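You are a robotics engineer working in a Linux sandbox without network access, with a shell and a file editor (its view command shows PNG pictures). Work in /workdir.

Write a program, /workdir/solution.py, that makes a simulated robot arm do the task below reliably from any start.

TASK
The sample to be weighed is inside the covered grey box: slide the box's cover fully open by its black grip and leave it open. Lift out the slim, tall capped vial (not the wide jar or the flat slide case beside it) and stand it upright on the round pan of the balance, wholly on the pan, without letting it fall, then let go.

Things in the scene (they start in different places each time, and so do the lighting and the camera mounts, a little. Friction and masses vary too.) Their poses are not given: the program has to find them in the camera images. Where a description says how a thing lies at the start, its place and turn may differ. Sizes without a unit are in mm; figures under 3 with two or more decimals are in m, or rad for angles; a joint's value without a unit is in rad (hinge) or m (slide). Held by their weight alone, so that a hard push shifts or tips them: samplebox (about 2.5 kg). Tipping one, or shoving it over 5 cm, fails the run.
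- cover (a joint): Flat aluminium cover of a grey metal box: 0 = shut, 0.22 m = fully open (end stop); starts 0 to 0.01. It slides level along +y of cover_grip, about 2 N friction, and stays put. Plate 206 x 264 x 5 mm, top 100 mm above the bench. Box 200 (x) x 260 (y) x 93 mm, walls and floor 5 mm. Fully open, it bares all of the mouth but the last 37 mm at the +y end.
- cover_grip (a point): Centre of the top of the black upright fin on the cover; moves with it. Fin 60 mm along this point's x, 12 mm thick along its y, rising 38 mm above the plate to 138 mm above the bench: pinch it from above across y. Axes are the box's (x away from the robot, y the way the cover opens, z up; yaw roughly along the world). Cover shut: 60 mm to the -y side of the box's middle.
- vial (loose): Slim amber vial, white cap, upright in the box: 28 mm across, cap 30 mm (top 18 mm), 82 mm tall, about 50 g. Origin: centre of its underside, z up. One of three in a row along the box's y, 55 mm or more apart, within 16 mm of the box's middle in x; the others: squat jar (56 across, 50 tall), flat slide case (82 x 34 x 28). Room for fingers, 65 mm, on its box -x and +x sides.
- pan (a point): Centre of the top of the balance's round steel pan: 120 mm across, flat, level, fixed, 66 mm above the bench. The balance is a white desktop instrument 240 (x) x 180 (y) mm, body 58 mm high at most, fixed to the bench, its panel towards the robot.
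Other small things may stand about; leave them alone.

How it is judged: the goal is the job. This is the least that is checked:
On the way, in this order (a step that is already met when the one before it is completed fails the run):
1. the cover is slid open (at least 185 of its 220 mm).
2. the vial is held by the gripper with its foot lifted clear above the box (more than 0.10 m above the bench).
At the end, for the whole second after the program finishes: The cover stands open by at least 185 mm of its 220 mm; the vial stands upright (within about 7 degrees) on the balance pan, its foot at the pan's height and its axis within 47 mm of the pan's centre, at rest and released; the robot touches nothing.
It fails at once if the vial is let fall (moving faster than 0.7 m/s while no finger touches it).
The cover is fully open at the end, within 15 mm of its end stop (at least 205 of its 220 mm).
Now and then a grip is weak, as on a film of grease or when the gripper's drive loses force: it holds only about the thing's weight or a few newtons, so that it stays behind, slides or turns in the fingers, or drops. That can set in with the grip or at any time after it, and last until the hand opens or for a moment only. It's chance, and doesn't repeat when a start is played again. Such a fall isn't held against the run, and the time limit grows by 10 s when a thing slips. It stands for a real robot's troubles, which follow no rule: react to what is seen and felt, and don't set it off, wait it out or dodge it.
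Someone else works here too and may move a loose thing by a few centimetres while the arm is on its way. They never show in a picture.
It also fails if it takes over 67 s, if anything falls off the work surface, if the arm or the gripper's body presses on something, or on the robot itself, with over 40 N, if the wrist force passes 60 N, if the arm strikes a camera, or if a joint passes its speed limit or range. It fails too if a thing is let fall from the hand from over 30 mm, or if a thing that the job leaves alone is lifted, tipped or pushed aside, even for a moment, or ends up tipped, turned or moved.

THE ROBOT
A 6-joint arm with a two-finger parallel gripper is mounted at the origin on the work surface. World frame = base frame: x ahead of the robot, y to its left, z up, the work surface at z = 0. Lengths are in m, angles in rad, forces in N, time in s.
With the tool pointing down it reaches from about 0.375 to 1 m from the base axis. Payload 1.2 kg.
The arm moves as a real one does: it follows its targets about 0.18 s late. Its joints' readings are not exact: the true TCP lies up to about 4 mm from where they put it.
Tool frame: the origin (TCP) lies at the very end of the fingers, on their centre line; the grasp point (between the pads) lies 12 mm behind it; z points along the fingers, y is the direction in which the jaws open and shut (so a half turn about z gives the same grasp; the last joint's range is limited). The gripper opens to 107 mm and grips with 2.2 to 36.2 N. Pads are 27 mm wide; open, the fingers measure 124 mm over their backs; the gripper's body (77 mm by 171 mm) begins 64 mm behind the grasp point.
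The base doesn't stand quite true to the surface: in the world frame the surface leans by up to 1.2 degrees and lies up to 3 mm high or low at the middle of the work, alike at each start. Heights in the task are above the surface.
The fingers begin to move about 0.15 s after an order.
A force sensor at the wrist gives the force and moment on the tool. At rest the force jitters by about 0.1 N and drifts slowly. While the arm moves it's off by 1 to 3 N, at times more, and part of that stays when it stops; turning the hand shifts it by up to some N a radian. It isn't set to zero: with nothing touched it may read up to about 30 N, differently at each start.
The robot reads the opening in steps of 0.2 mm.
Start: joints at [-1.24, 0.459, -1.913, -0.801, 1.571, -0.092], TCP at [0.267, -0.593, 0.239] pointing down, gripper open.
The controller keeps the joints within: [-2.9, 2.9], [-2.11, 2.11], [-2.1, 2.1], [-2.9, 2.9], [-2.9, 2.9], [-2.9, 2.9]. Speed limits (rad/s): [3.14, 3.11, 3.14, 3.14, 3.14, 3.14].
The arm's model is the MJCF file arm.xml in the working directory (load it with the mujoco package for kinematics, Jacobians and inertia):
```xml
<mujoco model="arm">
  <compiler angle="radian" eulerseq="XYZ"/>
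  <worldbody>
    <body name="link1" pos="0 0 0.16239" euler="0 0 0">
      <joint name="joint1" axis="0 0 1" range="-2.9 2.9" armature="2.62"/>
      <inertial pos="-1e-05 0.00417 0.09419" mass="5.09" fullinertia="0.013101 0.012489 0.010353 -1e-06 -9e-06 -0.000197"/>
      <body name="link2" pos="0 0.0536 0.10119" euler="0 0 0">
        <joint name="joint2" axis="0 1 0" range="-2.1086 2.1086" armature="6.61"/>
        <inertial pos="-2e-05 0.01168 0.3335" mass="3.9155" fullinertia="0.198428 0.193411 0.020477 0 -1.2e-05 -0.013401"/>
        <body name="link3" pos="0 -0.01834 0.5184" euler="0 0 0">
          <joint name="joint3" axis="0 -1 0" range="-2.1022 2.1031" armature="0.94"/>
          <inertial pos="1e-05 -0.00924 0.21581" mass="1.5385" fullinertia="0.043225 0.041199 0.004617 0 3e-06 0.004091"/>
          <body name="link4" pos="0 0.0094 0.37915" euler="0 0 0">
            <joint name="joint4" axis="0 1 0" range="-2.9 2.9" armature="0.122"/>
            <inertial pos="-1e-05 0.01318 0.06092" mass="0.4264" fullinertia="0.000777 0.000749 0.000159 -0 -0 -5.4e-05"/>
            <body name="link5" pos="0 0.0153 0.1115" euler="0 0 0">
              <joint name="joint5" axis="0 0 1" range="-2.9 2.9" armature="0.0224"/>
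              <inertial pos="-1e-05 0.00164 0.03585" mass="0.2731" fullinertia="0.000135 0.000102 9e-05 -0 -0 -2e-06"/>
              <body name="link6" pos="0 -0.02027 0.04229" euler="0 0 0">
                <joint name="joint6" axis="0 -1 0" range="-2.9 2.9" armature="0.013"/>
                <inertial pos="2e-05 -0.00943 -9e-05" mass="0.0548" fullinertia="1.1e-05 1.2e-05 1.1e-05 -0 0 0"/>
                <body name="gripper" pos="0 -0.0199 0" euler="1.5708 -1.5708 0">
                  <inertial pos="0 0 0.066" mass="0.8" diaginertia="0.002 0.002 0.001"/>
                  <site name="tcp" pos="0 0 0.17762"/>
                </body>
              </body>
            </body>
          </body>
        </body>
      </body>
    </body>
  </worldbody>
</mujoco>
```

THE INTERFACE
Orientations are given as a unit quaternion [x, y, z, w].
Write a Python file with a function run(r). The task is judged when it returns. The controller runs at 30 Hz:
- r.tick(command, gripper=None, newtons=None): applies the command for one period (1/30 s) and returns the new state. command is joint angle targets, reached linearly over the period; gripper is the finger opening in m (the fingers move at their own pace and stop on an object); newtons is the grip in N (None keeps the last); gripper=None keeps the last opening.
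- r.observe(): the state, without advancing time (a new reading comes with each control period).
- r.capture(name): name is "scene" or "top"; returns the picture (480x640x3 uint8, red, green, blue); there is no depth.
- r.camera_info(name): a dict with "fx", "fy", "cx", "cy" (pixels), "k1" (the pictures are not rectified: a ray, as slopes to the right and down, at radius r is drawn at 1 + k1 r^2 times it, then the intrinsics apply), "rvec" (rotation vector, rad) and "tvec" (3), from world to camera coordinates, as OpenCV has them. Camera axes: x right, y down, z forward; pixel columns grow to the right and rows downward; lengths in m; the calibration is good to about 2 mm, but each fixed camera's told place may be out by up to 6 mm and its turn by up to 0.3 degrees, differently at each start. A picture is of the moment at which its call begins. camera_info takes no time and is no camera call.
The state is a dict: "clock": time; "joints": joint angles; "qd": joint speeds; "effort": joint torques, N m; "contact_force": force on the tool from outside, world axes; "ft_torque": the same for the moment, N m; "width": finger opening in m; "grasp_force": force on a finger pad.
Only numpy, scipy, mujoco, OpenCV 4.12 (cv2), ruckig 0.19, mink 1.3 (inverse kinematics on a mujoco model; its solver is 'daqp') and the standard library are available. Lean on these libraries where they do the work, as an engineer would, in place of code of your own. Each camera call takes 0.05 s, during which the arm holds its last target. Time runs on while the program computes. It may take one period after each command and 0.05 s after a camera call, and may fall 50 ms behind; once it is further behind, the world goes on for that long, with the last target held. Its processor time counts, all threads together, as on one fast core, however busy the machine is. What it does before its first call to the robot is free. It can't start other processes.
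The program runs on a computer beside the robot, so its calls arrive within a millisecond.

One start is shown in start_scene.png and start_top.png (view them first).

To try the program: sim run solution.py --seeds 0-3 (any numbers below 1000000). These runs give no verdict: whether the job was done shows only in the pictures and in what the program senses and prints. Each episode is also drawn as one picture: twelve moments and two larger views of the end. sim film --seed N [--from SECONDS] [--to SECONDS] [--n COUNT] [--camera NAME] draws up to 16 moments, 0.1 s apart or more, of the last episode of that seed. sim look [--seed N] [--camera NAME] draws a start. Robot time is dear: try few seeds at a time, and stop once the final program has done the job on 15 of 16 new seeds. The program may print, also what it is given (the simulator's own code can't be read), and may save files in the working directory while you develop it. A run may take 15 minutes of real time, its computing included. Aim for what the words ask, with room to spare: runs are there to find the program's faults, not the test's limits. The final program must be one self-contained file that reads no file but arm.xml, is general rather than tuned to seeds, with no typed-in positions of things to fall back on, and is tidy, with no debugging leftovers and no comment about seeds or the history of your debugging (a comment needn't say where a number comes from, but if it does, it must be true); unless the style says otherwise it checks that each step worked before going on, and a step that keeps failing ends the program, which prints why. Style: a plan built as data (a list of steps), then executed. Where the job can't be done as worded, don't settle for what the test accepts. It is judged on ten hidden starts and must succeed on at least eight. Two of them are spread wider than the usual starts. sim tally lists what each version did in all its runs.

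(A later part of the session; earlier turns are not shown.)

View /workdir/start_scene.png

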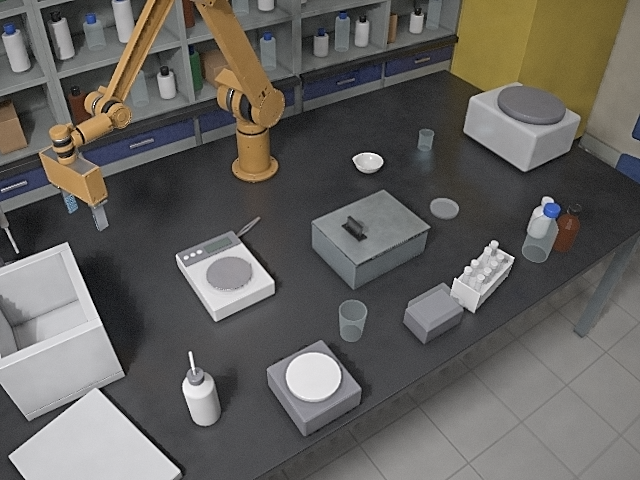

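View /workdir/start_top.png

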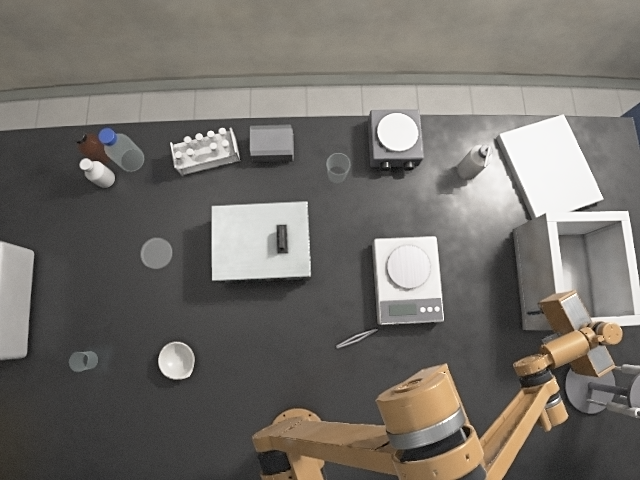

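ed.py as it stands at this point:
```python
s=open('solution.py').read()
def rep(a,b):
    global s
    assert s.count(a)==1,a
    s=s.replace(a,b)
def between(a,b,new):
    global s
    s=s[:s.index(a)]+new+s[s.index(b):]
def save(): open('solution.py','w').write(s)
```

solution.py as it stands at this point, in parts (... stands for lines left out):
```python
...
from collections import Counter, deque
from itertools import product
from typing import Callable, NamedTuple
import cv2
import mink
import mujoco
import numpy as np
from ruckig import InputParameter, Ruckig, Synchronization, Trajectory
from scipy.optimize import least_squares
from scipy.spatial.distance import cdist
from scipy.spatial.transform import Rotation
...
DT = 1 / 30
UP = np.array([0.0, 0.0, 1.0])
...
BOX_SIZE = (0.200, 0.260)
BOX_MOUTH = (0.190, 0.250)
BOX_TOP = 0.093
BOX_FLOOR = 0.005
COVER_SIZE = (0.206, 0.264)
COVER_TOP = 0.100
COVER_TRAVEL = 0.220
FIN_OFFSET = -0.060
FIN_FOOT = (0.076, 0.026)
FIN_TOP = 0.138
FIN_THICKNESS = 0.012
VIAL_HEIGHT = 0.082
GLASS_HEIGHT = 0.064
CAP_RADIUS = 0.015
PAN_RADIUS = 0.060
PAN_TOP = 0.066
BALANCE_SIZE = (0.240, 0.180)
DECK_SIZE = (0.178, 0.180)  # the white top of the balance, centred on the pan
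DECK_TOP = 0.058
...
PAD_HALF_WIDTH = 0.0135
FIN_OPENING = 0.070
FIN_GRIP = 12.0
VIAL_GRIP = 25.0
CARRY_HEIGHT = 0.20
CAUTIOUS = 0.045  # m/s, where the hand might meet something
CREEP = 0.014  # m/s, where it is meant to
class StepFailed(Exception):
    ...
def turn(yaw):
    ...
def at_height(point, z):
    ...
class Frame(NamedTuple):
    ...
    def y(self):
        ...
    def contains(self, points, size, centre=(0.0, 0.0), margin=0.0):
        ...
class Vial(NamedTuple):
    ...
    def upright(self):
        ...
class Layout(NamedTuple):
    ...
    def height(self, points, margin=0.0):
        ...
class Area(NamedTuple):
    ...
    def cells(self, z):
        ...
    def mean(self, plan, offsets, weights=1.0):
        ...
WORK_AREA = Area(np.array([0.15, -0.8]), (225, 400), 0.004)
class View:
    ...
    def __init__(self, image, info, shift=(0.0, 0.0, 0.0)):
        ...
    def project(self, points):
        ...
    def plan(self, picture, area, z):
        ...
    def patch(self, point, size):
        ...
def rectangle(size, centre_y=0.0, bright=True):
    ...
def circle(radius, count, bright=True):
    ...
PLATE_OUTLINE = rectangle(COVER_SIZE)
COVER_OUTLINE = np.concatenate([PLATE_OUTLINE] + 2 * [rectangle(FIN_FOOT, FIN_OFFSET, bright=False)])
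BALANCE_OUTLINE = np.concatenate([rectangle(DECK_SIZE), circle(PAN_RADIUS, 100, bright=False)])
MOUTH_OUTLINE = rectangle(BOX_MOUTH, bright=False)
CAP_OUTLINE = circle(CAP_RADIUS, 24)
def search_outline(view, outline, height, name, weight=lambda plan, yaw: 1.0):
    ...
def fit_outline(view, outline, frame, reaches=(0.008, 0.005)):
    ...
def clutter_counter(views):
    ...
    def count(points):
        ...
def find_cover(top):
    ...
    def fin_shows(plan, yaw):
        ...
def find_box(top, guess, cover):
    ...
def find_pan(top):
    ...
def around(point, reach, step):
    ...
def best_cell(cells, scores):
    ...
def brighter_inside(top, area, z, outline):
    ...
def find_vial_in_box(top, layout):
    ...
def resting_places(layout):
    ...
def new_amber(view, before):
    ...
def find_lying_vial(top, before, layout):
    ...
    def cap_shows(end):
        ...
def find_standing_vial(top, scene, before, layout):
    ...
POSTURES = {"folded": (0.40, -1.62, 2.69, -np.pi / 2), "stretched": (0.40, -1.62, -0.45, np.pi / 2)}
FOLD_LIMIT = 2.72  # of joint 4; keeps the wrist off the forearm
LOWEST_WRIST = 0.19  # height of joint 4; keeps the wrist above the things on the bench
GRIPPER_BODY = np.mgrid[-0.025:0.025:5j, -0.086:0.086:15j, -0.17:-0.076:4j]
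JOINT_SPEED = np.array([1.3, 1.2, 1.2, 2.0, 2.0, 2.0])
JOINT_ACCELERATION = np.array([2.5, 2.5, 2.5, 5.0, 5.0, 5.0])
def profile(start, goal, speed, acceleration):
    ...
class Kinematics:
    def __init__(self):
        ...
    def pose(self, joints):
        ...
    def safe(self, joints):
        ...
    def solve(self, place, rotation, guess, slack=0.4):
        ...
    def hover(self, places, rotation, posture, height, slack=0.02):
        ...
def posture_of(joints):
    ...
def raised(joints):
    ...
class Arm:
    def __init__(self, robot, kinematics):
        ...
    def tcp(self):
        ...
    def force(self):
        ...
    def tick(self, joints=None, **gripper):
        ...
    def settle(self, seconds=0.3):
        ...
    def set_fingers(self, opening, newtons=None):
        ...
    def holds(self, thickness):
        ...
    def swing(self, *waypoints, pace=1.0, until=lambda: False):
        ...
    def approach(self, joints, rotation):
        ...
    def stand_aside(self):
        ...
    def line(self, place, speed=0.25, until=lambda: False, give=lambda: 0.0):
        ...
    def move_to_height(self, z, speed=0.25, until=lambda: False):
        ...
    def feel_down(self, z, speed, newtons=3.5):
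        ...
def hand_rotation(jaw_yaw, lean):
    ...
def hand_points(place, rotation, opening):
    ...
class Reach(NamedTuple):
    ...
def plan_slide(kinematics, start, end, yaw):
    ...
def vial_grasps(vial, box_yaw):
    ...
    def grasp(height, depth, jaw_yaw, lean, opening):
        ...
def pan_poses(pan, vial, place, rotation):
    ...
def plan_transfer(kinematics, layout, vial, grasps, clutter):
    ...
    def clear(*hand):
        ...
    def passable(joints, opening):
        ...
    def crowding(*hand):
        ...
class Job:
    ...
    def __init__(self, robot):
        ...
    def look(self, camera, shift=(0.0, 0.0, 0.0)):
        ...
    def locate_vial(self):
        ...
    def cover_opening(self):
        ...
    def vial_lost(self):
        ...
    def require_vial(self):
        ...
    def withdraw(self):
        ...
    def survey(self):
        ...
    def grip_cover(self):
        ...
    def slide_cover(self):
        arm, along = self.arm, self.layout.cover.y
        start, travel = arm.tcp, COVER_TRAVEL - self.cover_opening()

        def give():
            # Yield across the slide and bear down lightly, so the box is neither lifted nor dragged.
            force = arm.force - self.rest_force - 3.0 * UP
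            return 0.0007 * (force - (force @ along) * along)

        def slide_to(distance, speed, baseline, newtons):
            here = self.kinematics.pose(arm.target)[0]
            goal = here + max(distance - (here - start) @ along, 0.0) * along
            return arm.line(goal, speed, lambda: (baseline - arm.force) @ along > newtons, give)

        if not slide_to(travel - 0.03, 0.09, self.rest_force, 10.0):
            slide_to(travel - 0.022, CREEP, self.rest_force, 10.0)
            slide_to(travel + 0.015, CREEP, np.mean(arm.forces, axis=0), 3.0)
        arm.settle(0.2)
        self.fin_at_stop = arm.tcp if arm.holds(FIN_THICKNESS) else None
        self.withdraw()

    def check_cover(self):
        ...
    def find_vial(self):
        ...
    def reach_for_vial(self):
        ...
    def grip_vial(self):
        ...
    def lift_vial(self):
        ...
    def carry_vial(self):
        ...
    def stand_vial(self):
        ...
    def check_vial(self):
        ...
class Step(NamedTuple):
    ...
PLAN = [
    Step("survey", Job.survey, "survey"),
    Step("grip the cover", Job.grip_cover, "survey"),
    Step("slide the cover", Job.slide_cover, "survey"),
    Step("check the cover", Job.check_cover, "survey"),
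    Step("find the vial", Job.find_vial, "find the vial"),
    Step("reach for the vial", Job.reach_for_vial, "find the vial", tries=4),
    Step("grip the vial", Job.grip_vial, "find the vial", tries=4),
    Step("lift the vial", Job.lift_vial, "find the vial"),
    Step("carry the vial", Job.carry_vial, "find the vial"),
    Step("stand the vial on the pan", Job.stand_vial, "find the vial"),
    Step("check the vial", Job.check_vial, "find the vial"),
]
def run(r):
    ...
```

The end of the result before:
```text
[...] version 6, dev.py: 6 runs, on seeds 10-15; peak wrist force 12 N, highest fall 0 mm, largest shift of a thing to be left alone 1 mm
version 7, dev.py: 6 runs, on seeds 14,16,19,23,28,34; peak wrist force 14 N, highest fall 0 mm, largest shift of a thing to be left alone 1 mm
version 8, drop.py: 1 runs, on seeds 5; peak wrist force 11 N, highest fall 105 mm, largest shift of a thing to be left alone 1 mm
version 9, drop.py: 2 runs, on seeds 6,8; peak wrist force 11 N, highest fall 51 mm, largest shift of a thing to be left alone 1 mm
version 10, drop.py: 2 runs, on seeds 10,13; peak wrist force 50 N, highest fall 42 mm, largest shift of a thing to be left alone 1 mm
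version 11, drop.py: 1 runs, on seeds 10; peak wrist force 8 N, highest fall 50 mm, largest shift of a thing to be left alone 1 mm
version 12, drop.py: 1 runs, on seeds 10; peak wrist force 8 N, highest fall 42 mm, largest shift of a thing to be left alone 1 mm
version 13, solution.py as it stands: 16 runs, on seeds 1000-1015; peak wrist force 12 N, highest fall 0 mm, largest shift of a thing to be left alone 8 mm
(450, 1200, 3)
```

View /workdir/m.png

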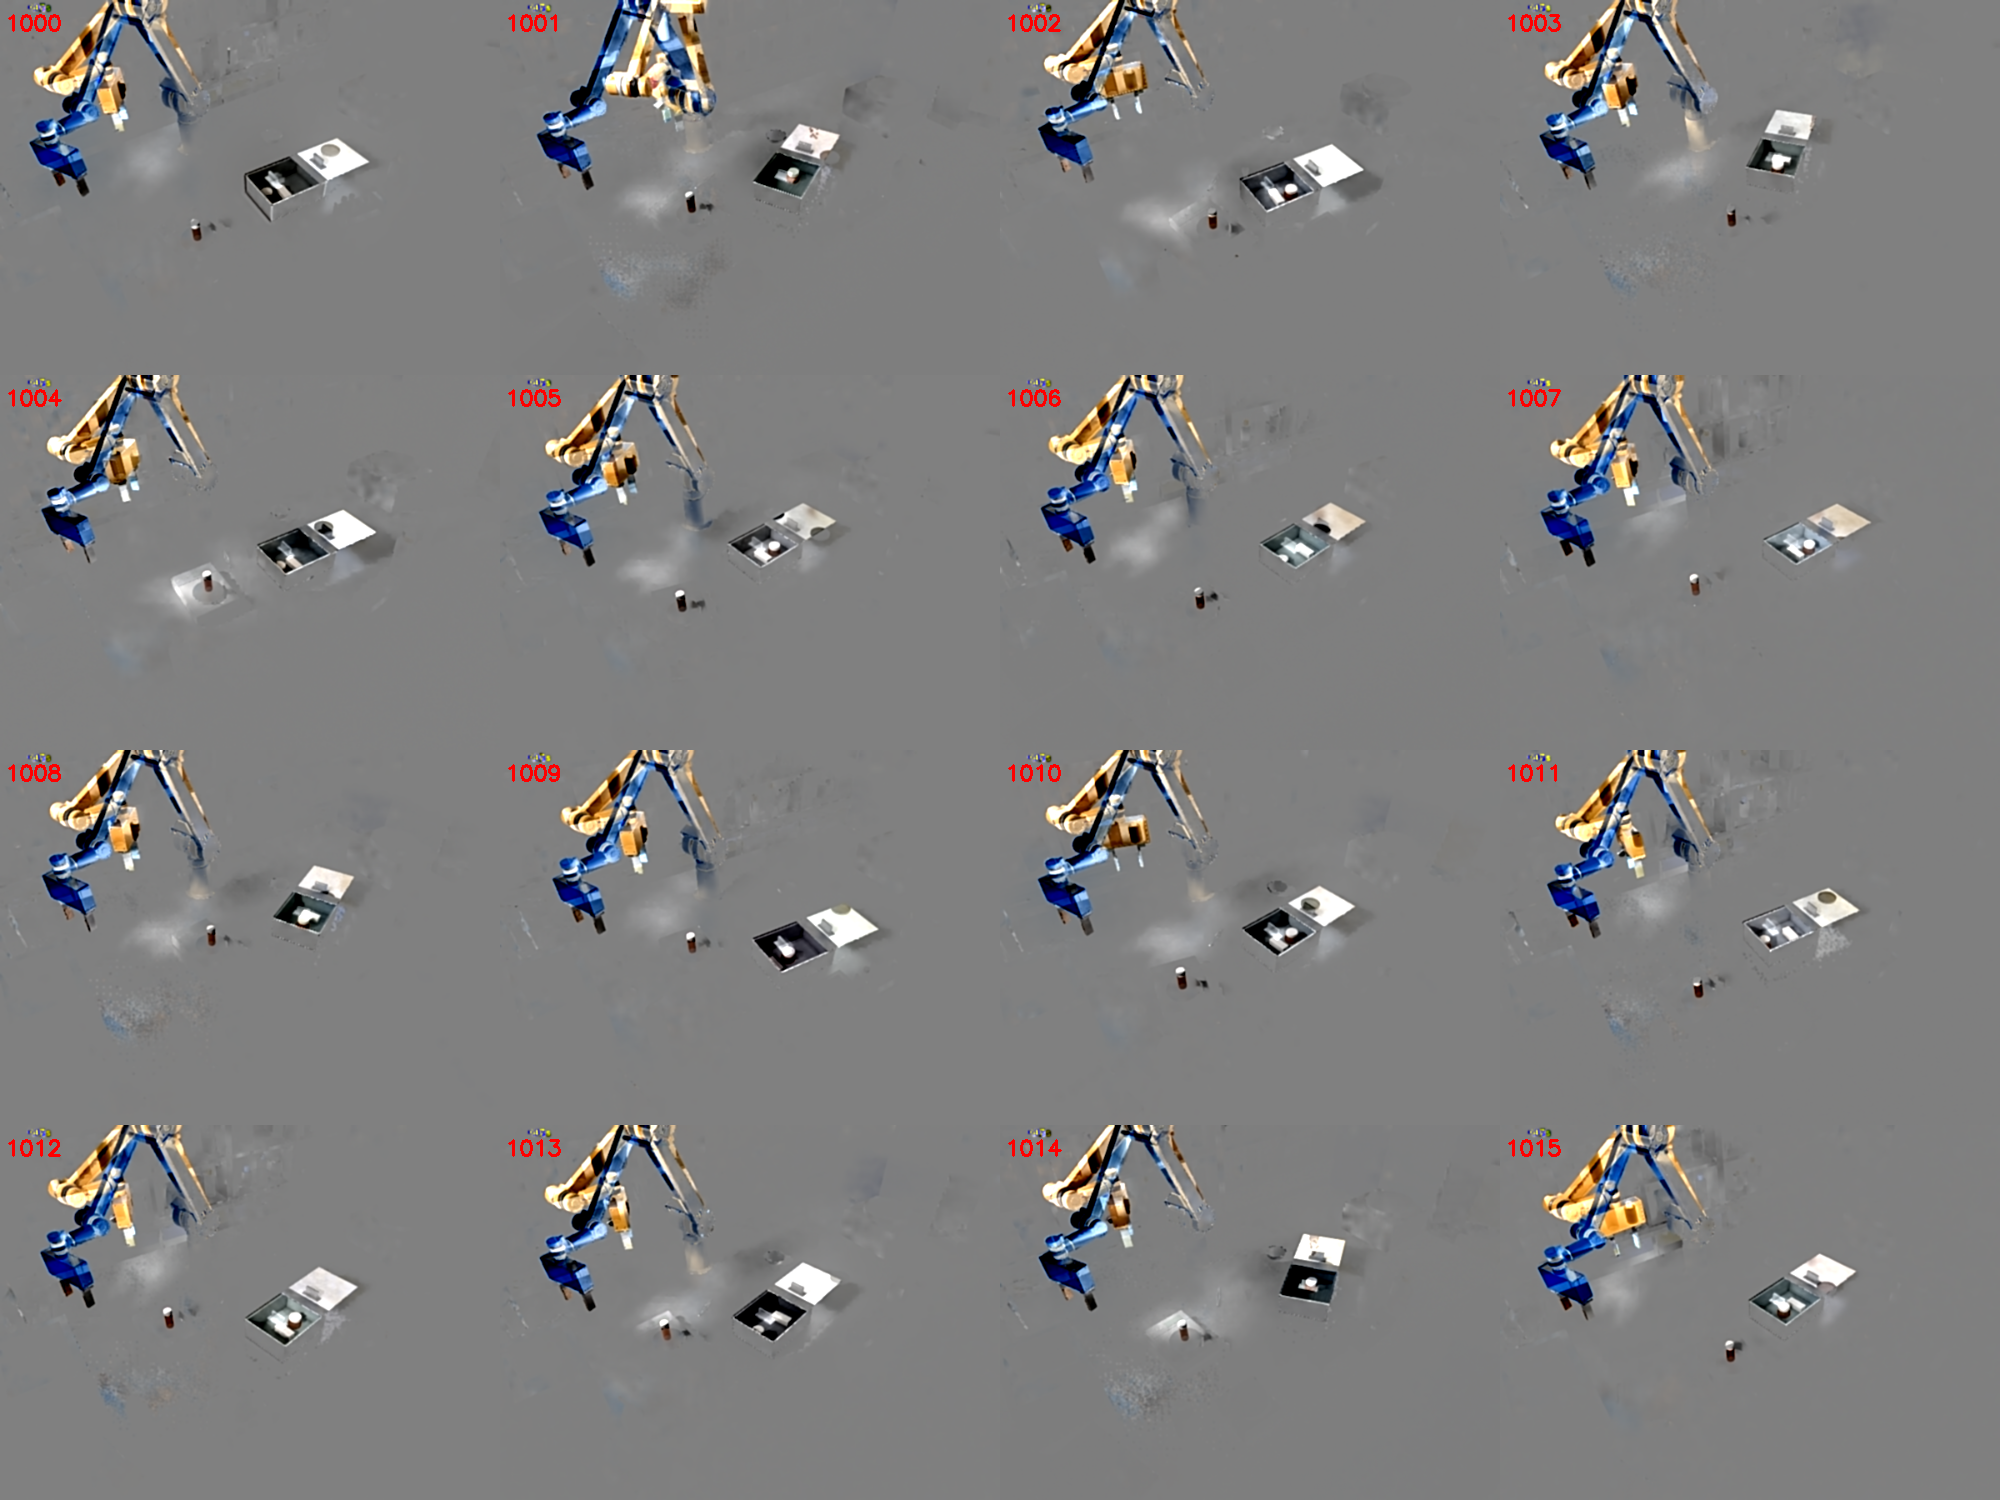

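```bash
cd /workdir; cat solution.py rec.py > dev.py; sim run dev.py --seeds 1000; cat > t13.py <<'E'
from solution import *
import pickle,glob,os
K=Kinematics();F=sorted(glob.glob('data/r_*'),key=os.path.getmtime)[::-1];ims=[];D=[]
for f in F[:20]:
    L,I=pickle.load(open(f,'rb'));y=find_cover(View(*I[0][1:3])).y
    ev=[i for i,l in enumerate(L) if l[1].get('gripper') is not None];a,b=ev[1],ev[2]
    f0=np.mean([l[2]['contact_force'] for l in L[a-5:a]],0);P=np.array([K.pose(l[2]['joints'])[0] for l in L[a:b]]);s=(P-P[0])@y*1e3;Fo=np.array([l[2]['contact_force'] for l in L[a:b]])-f0
    im=np.full((200,900,3),255,'u1');t=np.arange(len(s))*4.5
    for v in range(-2,12,2): cv2.line(im,(0,165-v*15),(900,165-v*15),(220,)*3);cv2.putText(im,str(v),(0,165-v*15),0,.35,0)
    for i in range(0,len(s),10): cv2.putText(im,'%d'%s[i],(int(t[i]),197),0,.35,0)
    for Y,c in((-Fo@y,(0,0,255)),(Fo[:,2],(255,150,150))): cv2.polylines(im,[np.c_[t,165-Y*15].astype('i4')],False,c)
    cv2.putText(im,f,(30,12),0,.4,0);ims.append(im);D.append((s,-Fo@y))
pickle.dump(D,open('data/slides.pkl','wb'))
cv2.imwrite('p.png',np.vstack([np.hstack(ims[i:i+2]) for i in range(0,16,2)]))
E
python t13.py
```

View /workdir/p.png

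```text
seed 1000: ran (36.23 s, 2.06 s of it while the program computed)
  peaks (forces smoothed over 0.04 s; joint_speed as a share of its limit): {'wrist_N': 9.06, 'joint_speed': 0.64}
  printed:
    The cover is open by 220 mm.
     shift [0.  0.1 1.7] scene [-1. 11.  0.] boxmoved [-0.7  6.1  0. ] -0.008
     vial [0.573 0.174 0.005] [0. 0. 1.] inbox [0.008 0.056] pan [ 0.58 -0.32  0.06] lean [0. 0.] folded 0.075
    The vial stands on the pan, 2 mm from its centre.
     log 87073 survey@0.0 grip_cover@0.0 [True 21.7] slide_cover@9.3 check_cover@18.5 find_vial@18.5 reach_for_vial@18.5 ncc1.00 grip_vial@22.6 lift_vial@25.4 carry_vial@26.6 stand_vial@28.3 [True 67.2] check_vial@34.8
seed 1000 drawn, picture: /workdir/pics/film_54_1000.png
1 run
```

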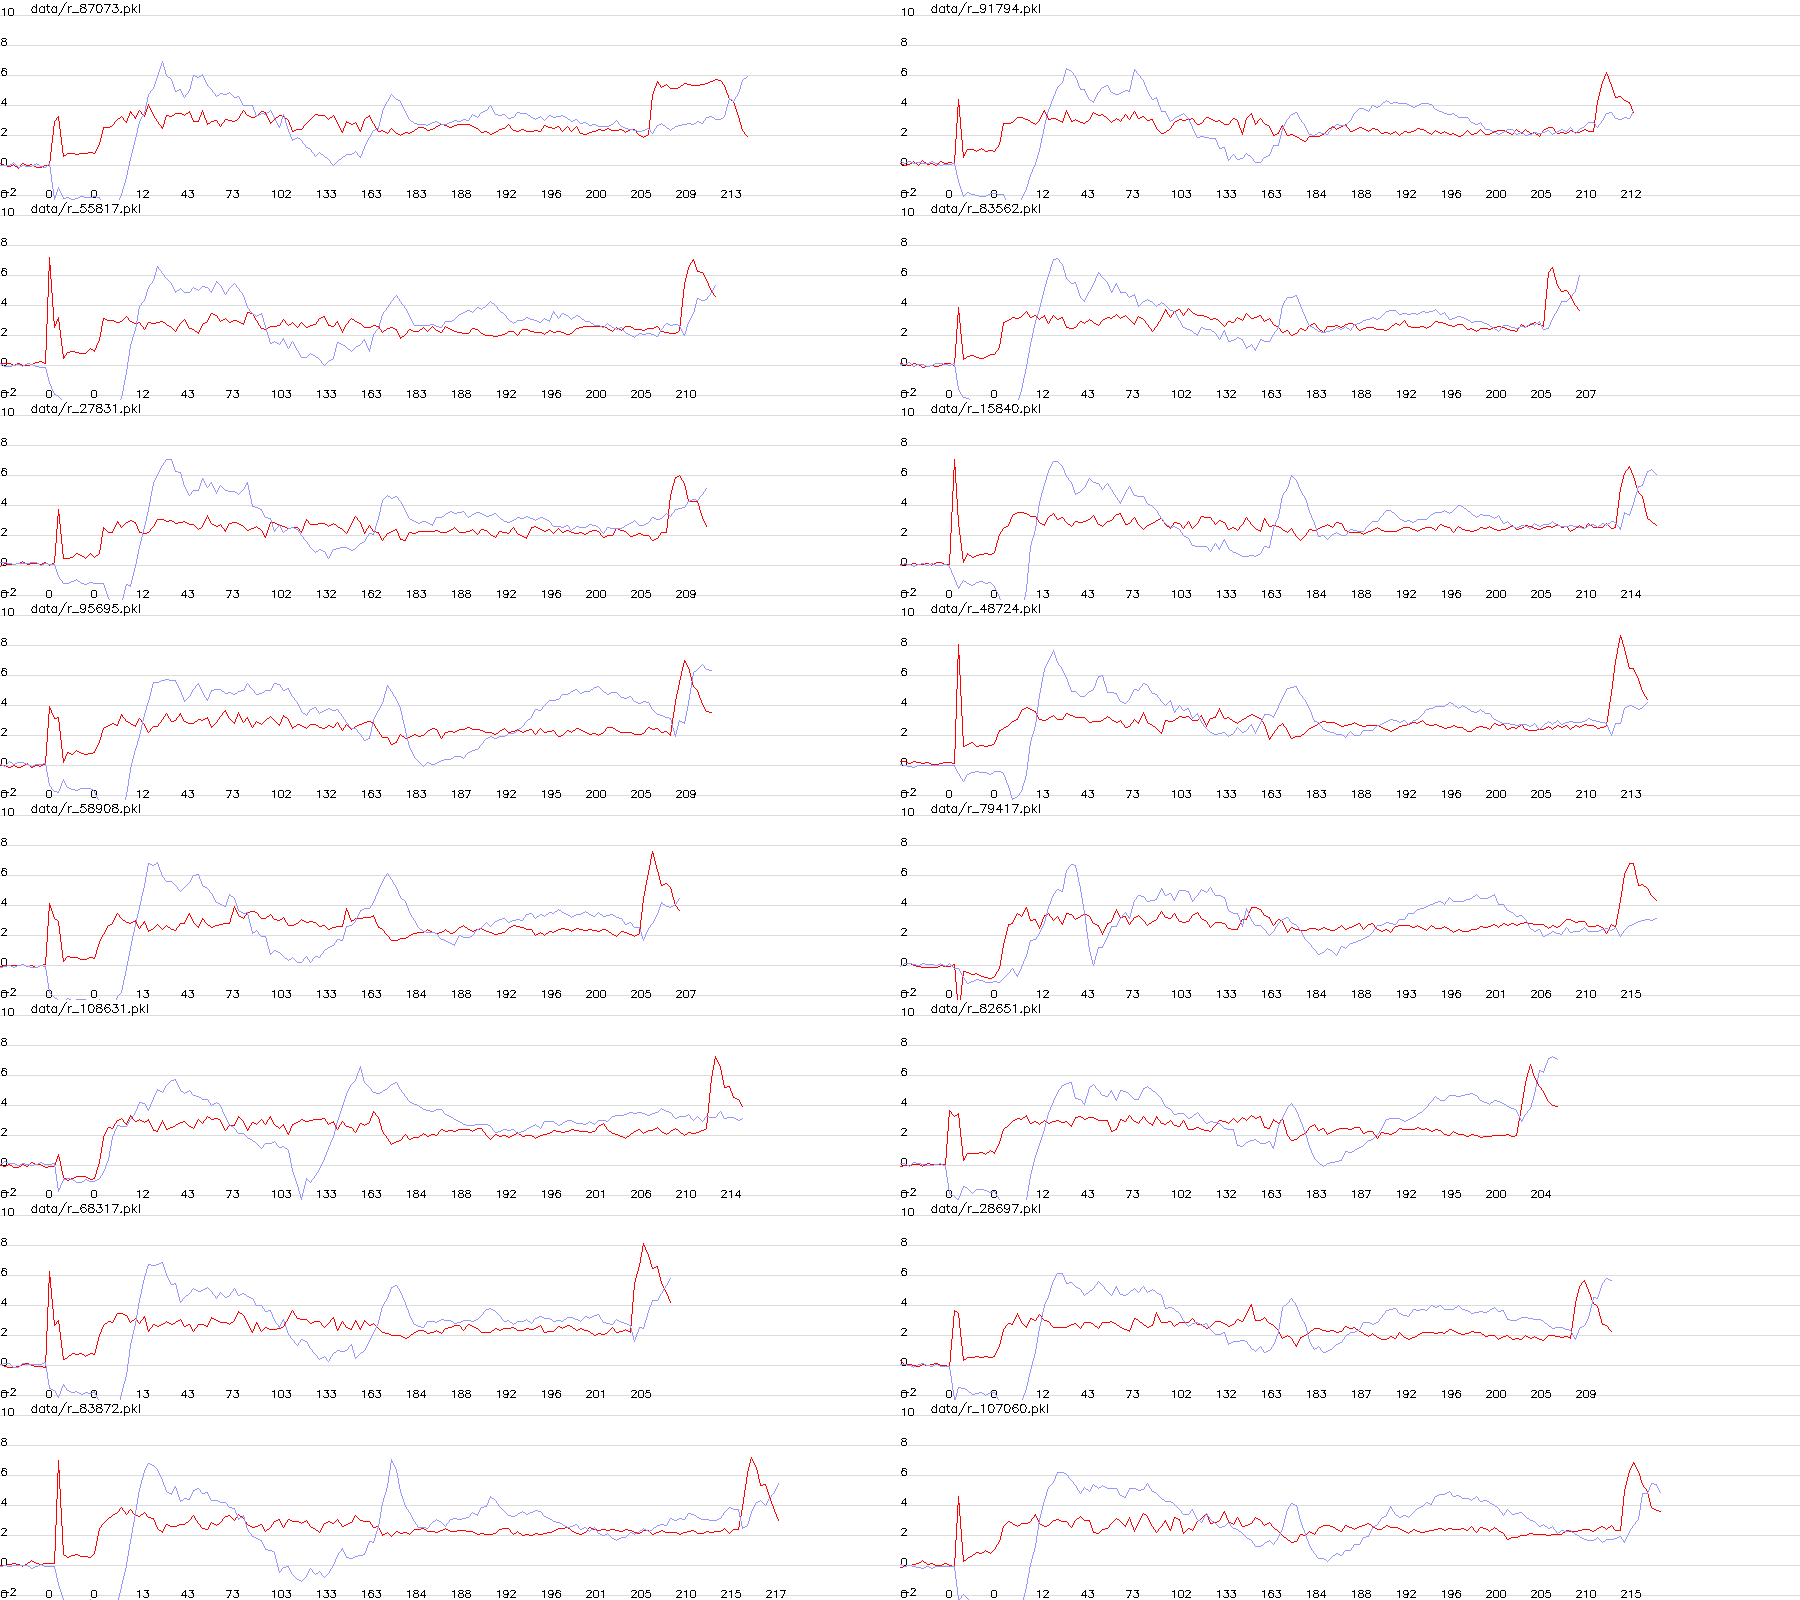

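```bash
cd /workdir; python - <<'E'
import pickle,numpy as np
o=[]
for s,f in pickle.load(open('data/slides.pkl','rb')):
    i=np.argmax(s>191);b=f[i-4:i+1].mean();j=i+np.argmax(f[i:]-b>2.2);o.append(round((f[i:j-2]-b).max(),2))
print('largest rise before the stop',o)
from ed import *
rep("self.rest_force - 3.0 * UP","self.rest_force - 5.0 * UP")
between("        if not slide_to(travel - 0.03,","        arm.settle(0.2)\n        self.fin_at_stop",'''        # The box itself may slide at some 3 N more than the cover, so the end stop is felt for at a
        # creep, against the friction measured just before.
        if not slide_to(travel - 0.035, 0.09, self.rest_force, 10.0):
            slide_to(travel - 0.027, CREEP, self.rest_force, 10.0)
            slide_to(travel + 0.007, CREEP, np.mean(arm.forces, axis=0), 1.5)
''')
save()
E
cat solution.py rec.py > dev.py; sim run dev.py --seeds 1000 | grep -v 'log\|drawn'; sim run solution.py --seeds 2000-2007 | grep -v 'drawn\|printed'; sim tally | tail -2
```

```text
largest rise before the stop [np.float64(0.21), np.float64(0.22), np.float64(0.36), np.float64(0.56), np.float64(0.33), np.float64(0.51), np.float64(0.13), np.float64(0.35), np.float64(0.26), np.float64(0.42), np.float64(0.43), np.float64(0.4), np.float64(0.1), np.float64(0.42), np.float64(0.3), np.float64(0.02), np.float64(0.02), np.float64(0.21), np.float64(0.37), np.float64(0.31)]
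seed 1000: ran (36.41 s, 2.04 s of it while the program computed)
  peaks (forces smoothed over 0.04 s; joint_speed as a share of its limit): {'wrist_N': 9.06, 'joint_speed': 0.64}
  printed:
    The cover is open by 220 mm.
     shift [0.  0.1 1.7] scene [-1. 11.  0.] boxmoved [-0.6 -0.2  0. ] -0.005
     vial [0.572 0.168 0.005] [0. 0. 1.] inbox [0.008 0.056] pan [ 0.58 -0.32  0.06] lean [0. 0.] folded 0.075
    The vial stands on the pan, 2 mm from its centre.
1 run
seed 2000: ran (35.35 s, 2.18 s of it while the program computed)
  peaks (forces smoothed over 0.04 s; joint_speed as a share of its limit): {'wrist_N': 9.82, 'joint_speed': 0.64}
    The cover is open by 219 mm.
    The vial stands on the pan, 3 mm from its centre.
seed 2001: ran (35.91 s, 2.27 s of it while the program computed)
  peaks (forces smoothed over 0.04 s; joint_speed as a share of its limit): {'wrist_N': 8.19, 'joint_speed': 0.64}
    The cover is open by 220 mm.
    The vial stands on the pan, 5 mm from its centre.
seed 2002: ran (34.97 s, 2.3 s of it while the program computed)
  peaks (forces smoothed over 0.04 s; joint_speed as a share of its limit): {'wrist_N': 11.38, 'joint_speed': 0.64}
    The cover is open by 220 mm.
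    The vial stands on the pan, 1 mm from its centre.
seed 2003: ran (36.01 s, 2.21 s of it while the program computed)
  peaks (forces smoothed over 0.04 s; joint_speed as a share of its limit): {'wrist_N': 9.01, 'joint_speed': 0.64}
    The cover is open by 220 mm.
    The vial stands on the pan, 2 mm from its centre.
seed 2004: ran (35.58 s, 1.94 s of it while the program computed)
  peaks (forces smoothed over 0.04 s; joint_speed as a share of its limit): {'wrist_N': 9.33, 'joint_speed': 0.64}
    The cover is open by 221 mm.
    The vial stands on the pan, 4 mm from its centre.
seed 2005: ran (36.53 s, 2.3 s of it while the program computed)
  peaks (forces smoothed over 0.04 s; joint_speed as a share of its limit): {'wrist_N': 7.77, 'joint_speed': 0.64}
    The cover is open by 219 mm.
    The vial stands on the pan, 3 mm from its centre.
seed 2006: ran (35.92 s, 2.25 s of it while the program computed)
  peaks (forces smoothed over 0.04 s; joint_speed as a share of its limit): {'wrist_N': 8.95, 'joint_speed': 0.64}
    The cover is open by 218 mm.
    The vial stands on the pan, 6 mm from its centre.
seed 2007: ran (35.05 s, 2.05 s of it while the program computed)
  peaks (forces smoothed over 0.04 s; joint_speed as a share of its limit): {'wrist_N': 12.51, 'joint_speed': 0.64}
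    The cover is open by 218 mm.
    The vial stands on the pan, 2 mm from its centre.
8 run
version 15, dev.py: 1 runs, on seeds 1000; peak wrist force 9 N, highest fall 0 mm, largest shift of a thing to be left alone 1 mm
version 16, solution.py as it stands: 8 runs, on seeds 2000-2007; peak wrist force 12 N, highest fall 0 mm, largest shift of a thing to be left alone 1 mm
```

```bash
cd /workdir; sim run solution.py --seeds 2008-2015 | grep -v 'drawn\|printed'; python - <<'E'
import cv2,glob,numpy as np
I=[cv2.resize(cv2.imread(glob.glob(f'pics/film_*_{s}.png')[0])[675:,600:],(500,375),interpolation=cv2.INTER_AREA) for s in range(2000,2016)]
cv2.imwrite('a.png',np.vstack([np.hstack(I[i:i+4]) for i in range(0,16,4)]))
E
sim tally | tail -1; grep -n -i 'seed\|debug\|open(' solution.py
```

View /workdir/a.png

```text
seed 2008: ran (35.63 s, 2.43 s of it while the program computed)
  peaks (forces smoothed over 0.04 s; joint_speed as a share of its limit): {'wrist_N': 10.49, 'joint_speed': 0.64}
    The cover is open by 218 mm.
    The vial stands on the pan, 6 mm from its centre.
seed 2009: ran (35.74 s, 2.04 s of it while the program computed)
  peaks (forces smoothed over 0.04 s; joint_speed as a share of its limit): {'wrist_N': 9.34, 'joint_speed': 0.64}
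    The cover is open by 219 mm.
    The vial stands on the pan, 5 mm from its centre.
seed 2010: ran (36.08 s, 2.14 s of it while the program computed)
  peaks (forces smoothed over 0.04 s; joint_speed as a share of its limit): {'wrist_N': 9.15, 'joint_speed': 0.64}
    The cover is open by 219 mm.
    The vial stands on the pan, 6 mm from its centre.
seed 2011: ran (35.83 s, 2.16 s of it while the program computed)
  peaks (forces smoothed over 0.04 s; joint_speed as a share of its limit): {'wrist_N': 8.38, 'joint_speed': 0.64}
    The cover is open by 217 mm.
    The vial stands on the pan, 2 mm from its centre.
seed 2012: ran (35.48 s, 1.74 s of it while the program computed)
  peaks (forces smoothed over 0.04 s; joint_speed as a share of its limit): {'wrist_N': 9.48, 'joint_speed': 0.64}
    The cover is open by 220 mm.
    The vial stands on the pan, 8 mm from its centre.
seed 2013: ran (35.98 s, 1.88 s of it while the program computed)
  peaks (forces smoothed over 0.04 s; joint_speed as a share of its limit): {'wrist_N': 10.81, 'joint_speed': 0.64}
    The cover is open by 217 mm.
    The vial stands on the pan, 4 mm from its centre.
seed 2014: ran (35.04 s, 1.91 s of it while the program computed)
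  peaks (forces smoothed over 0.04 s; joint_speed as a share of its limit): {'wrist_N': 10.33, 'joint_speed': 0.64}
    The cover is open by 219 mm.
    The vial stands on the pan, 0 mm from its centre.
seed 2015: ran (37.51 s, 2.61 s of it while the program computed)
  peaks (forces smoothed over 0.04 s; joint_speed as a share of its limit): {'wrist_N': 8.11, 'joint_speed': 0.64}
    The cover is open by 219 mm.
    The vial stands on the pan, 4 mm from its centre.
8 run
version 16, solution.py as it stands: 16 runs, on seeds 2000-2015; peak wrist force 12 N, highest fall 0 mm, largest shift of a thing to be left alone 1 mm
```

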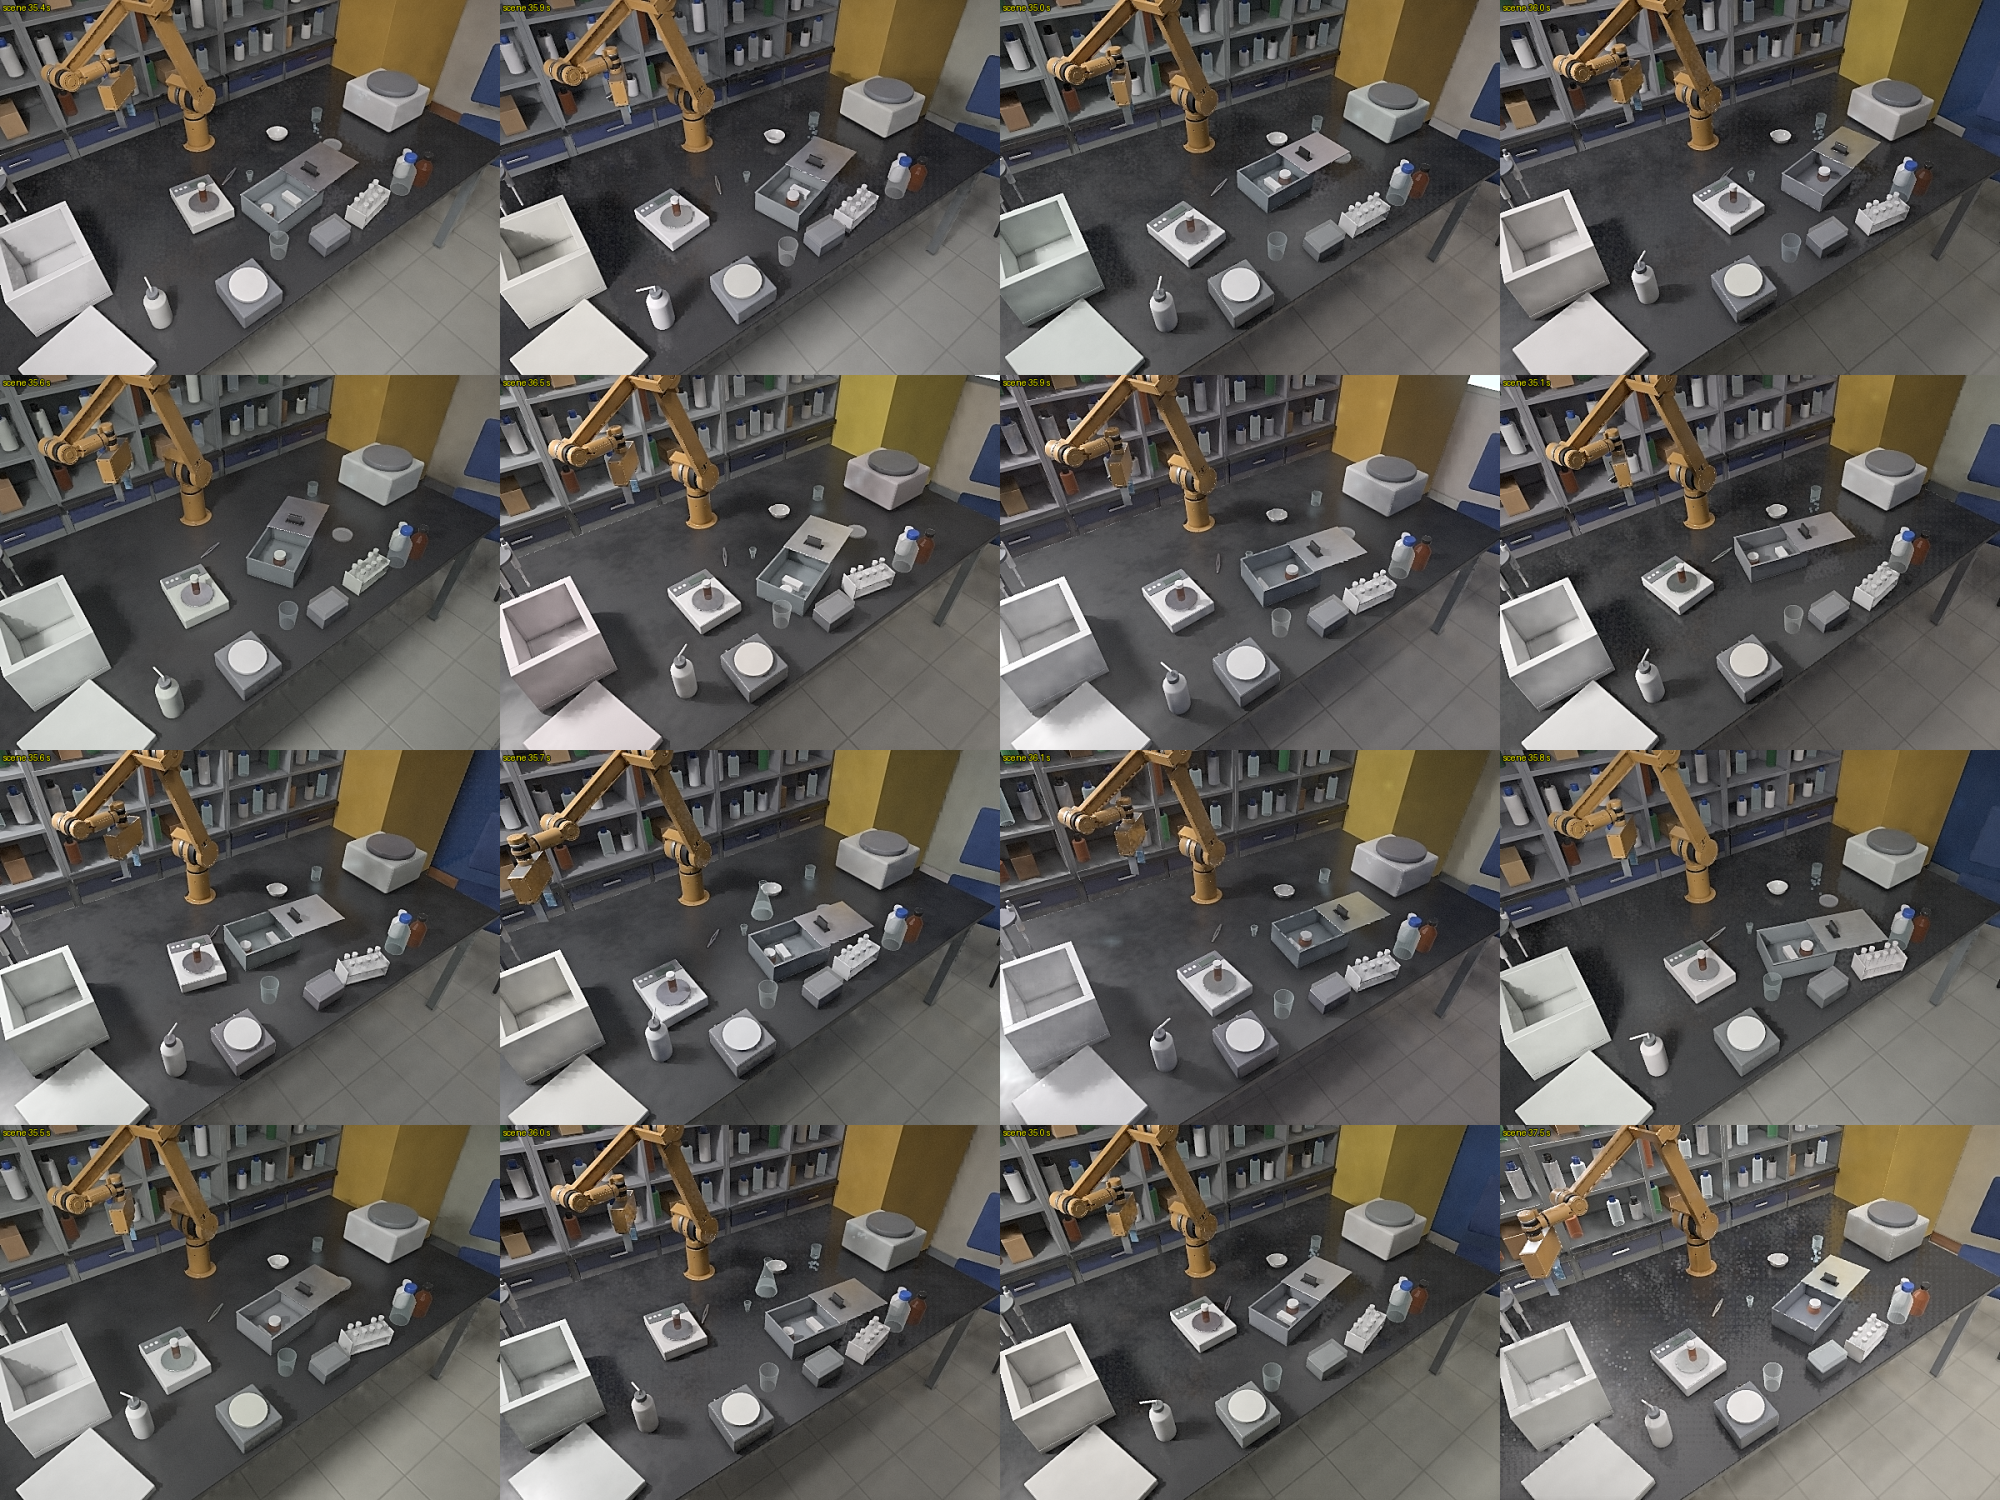

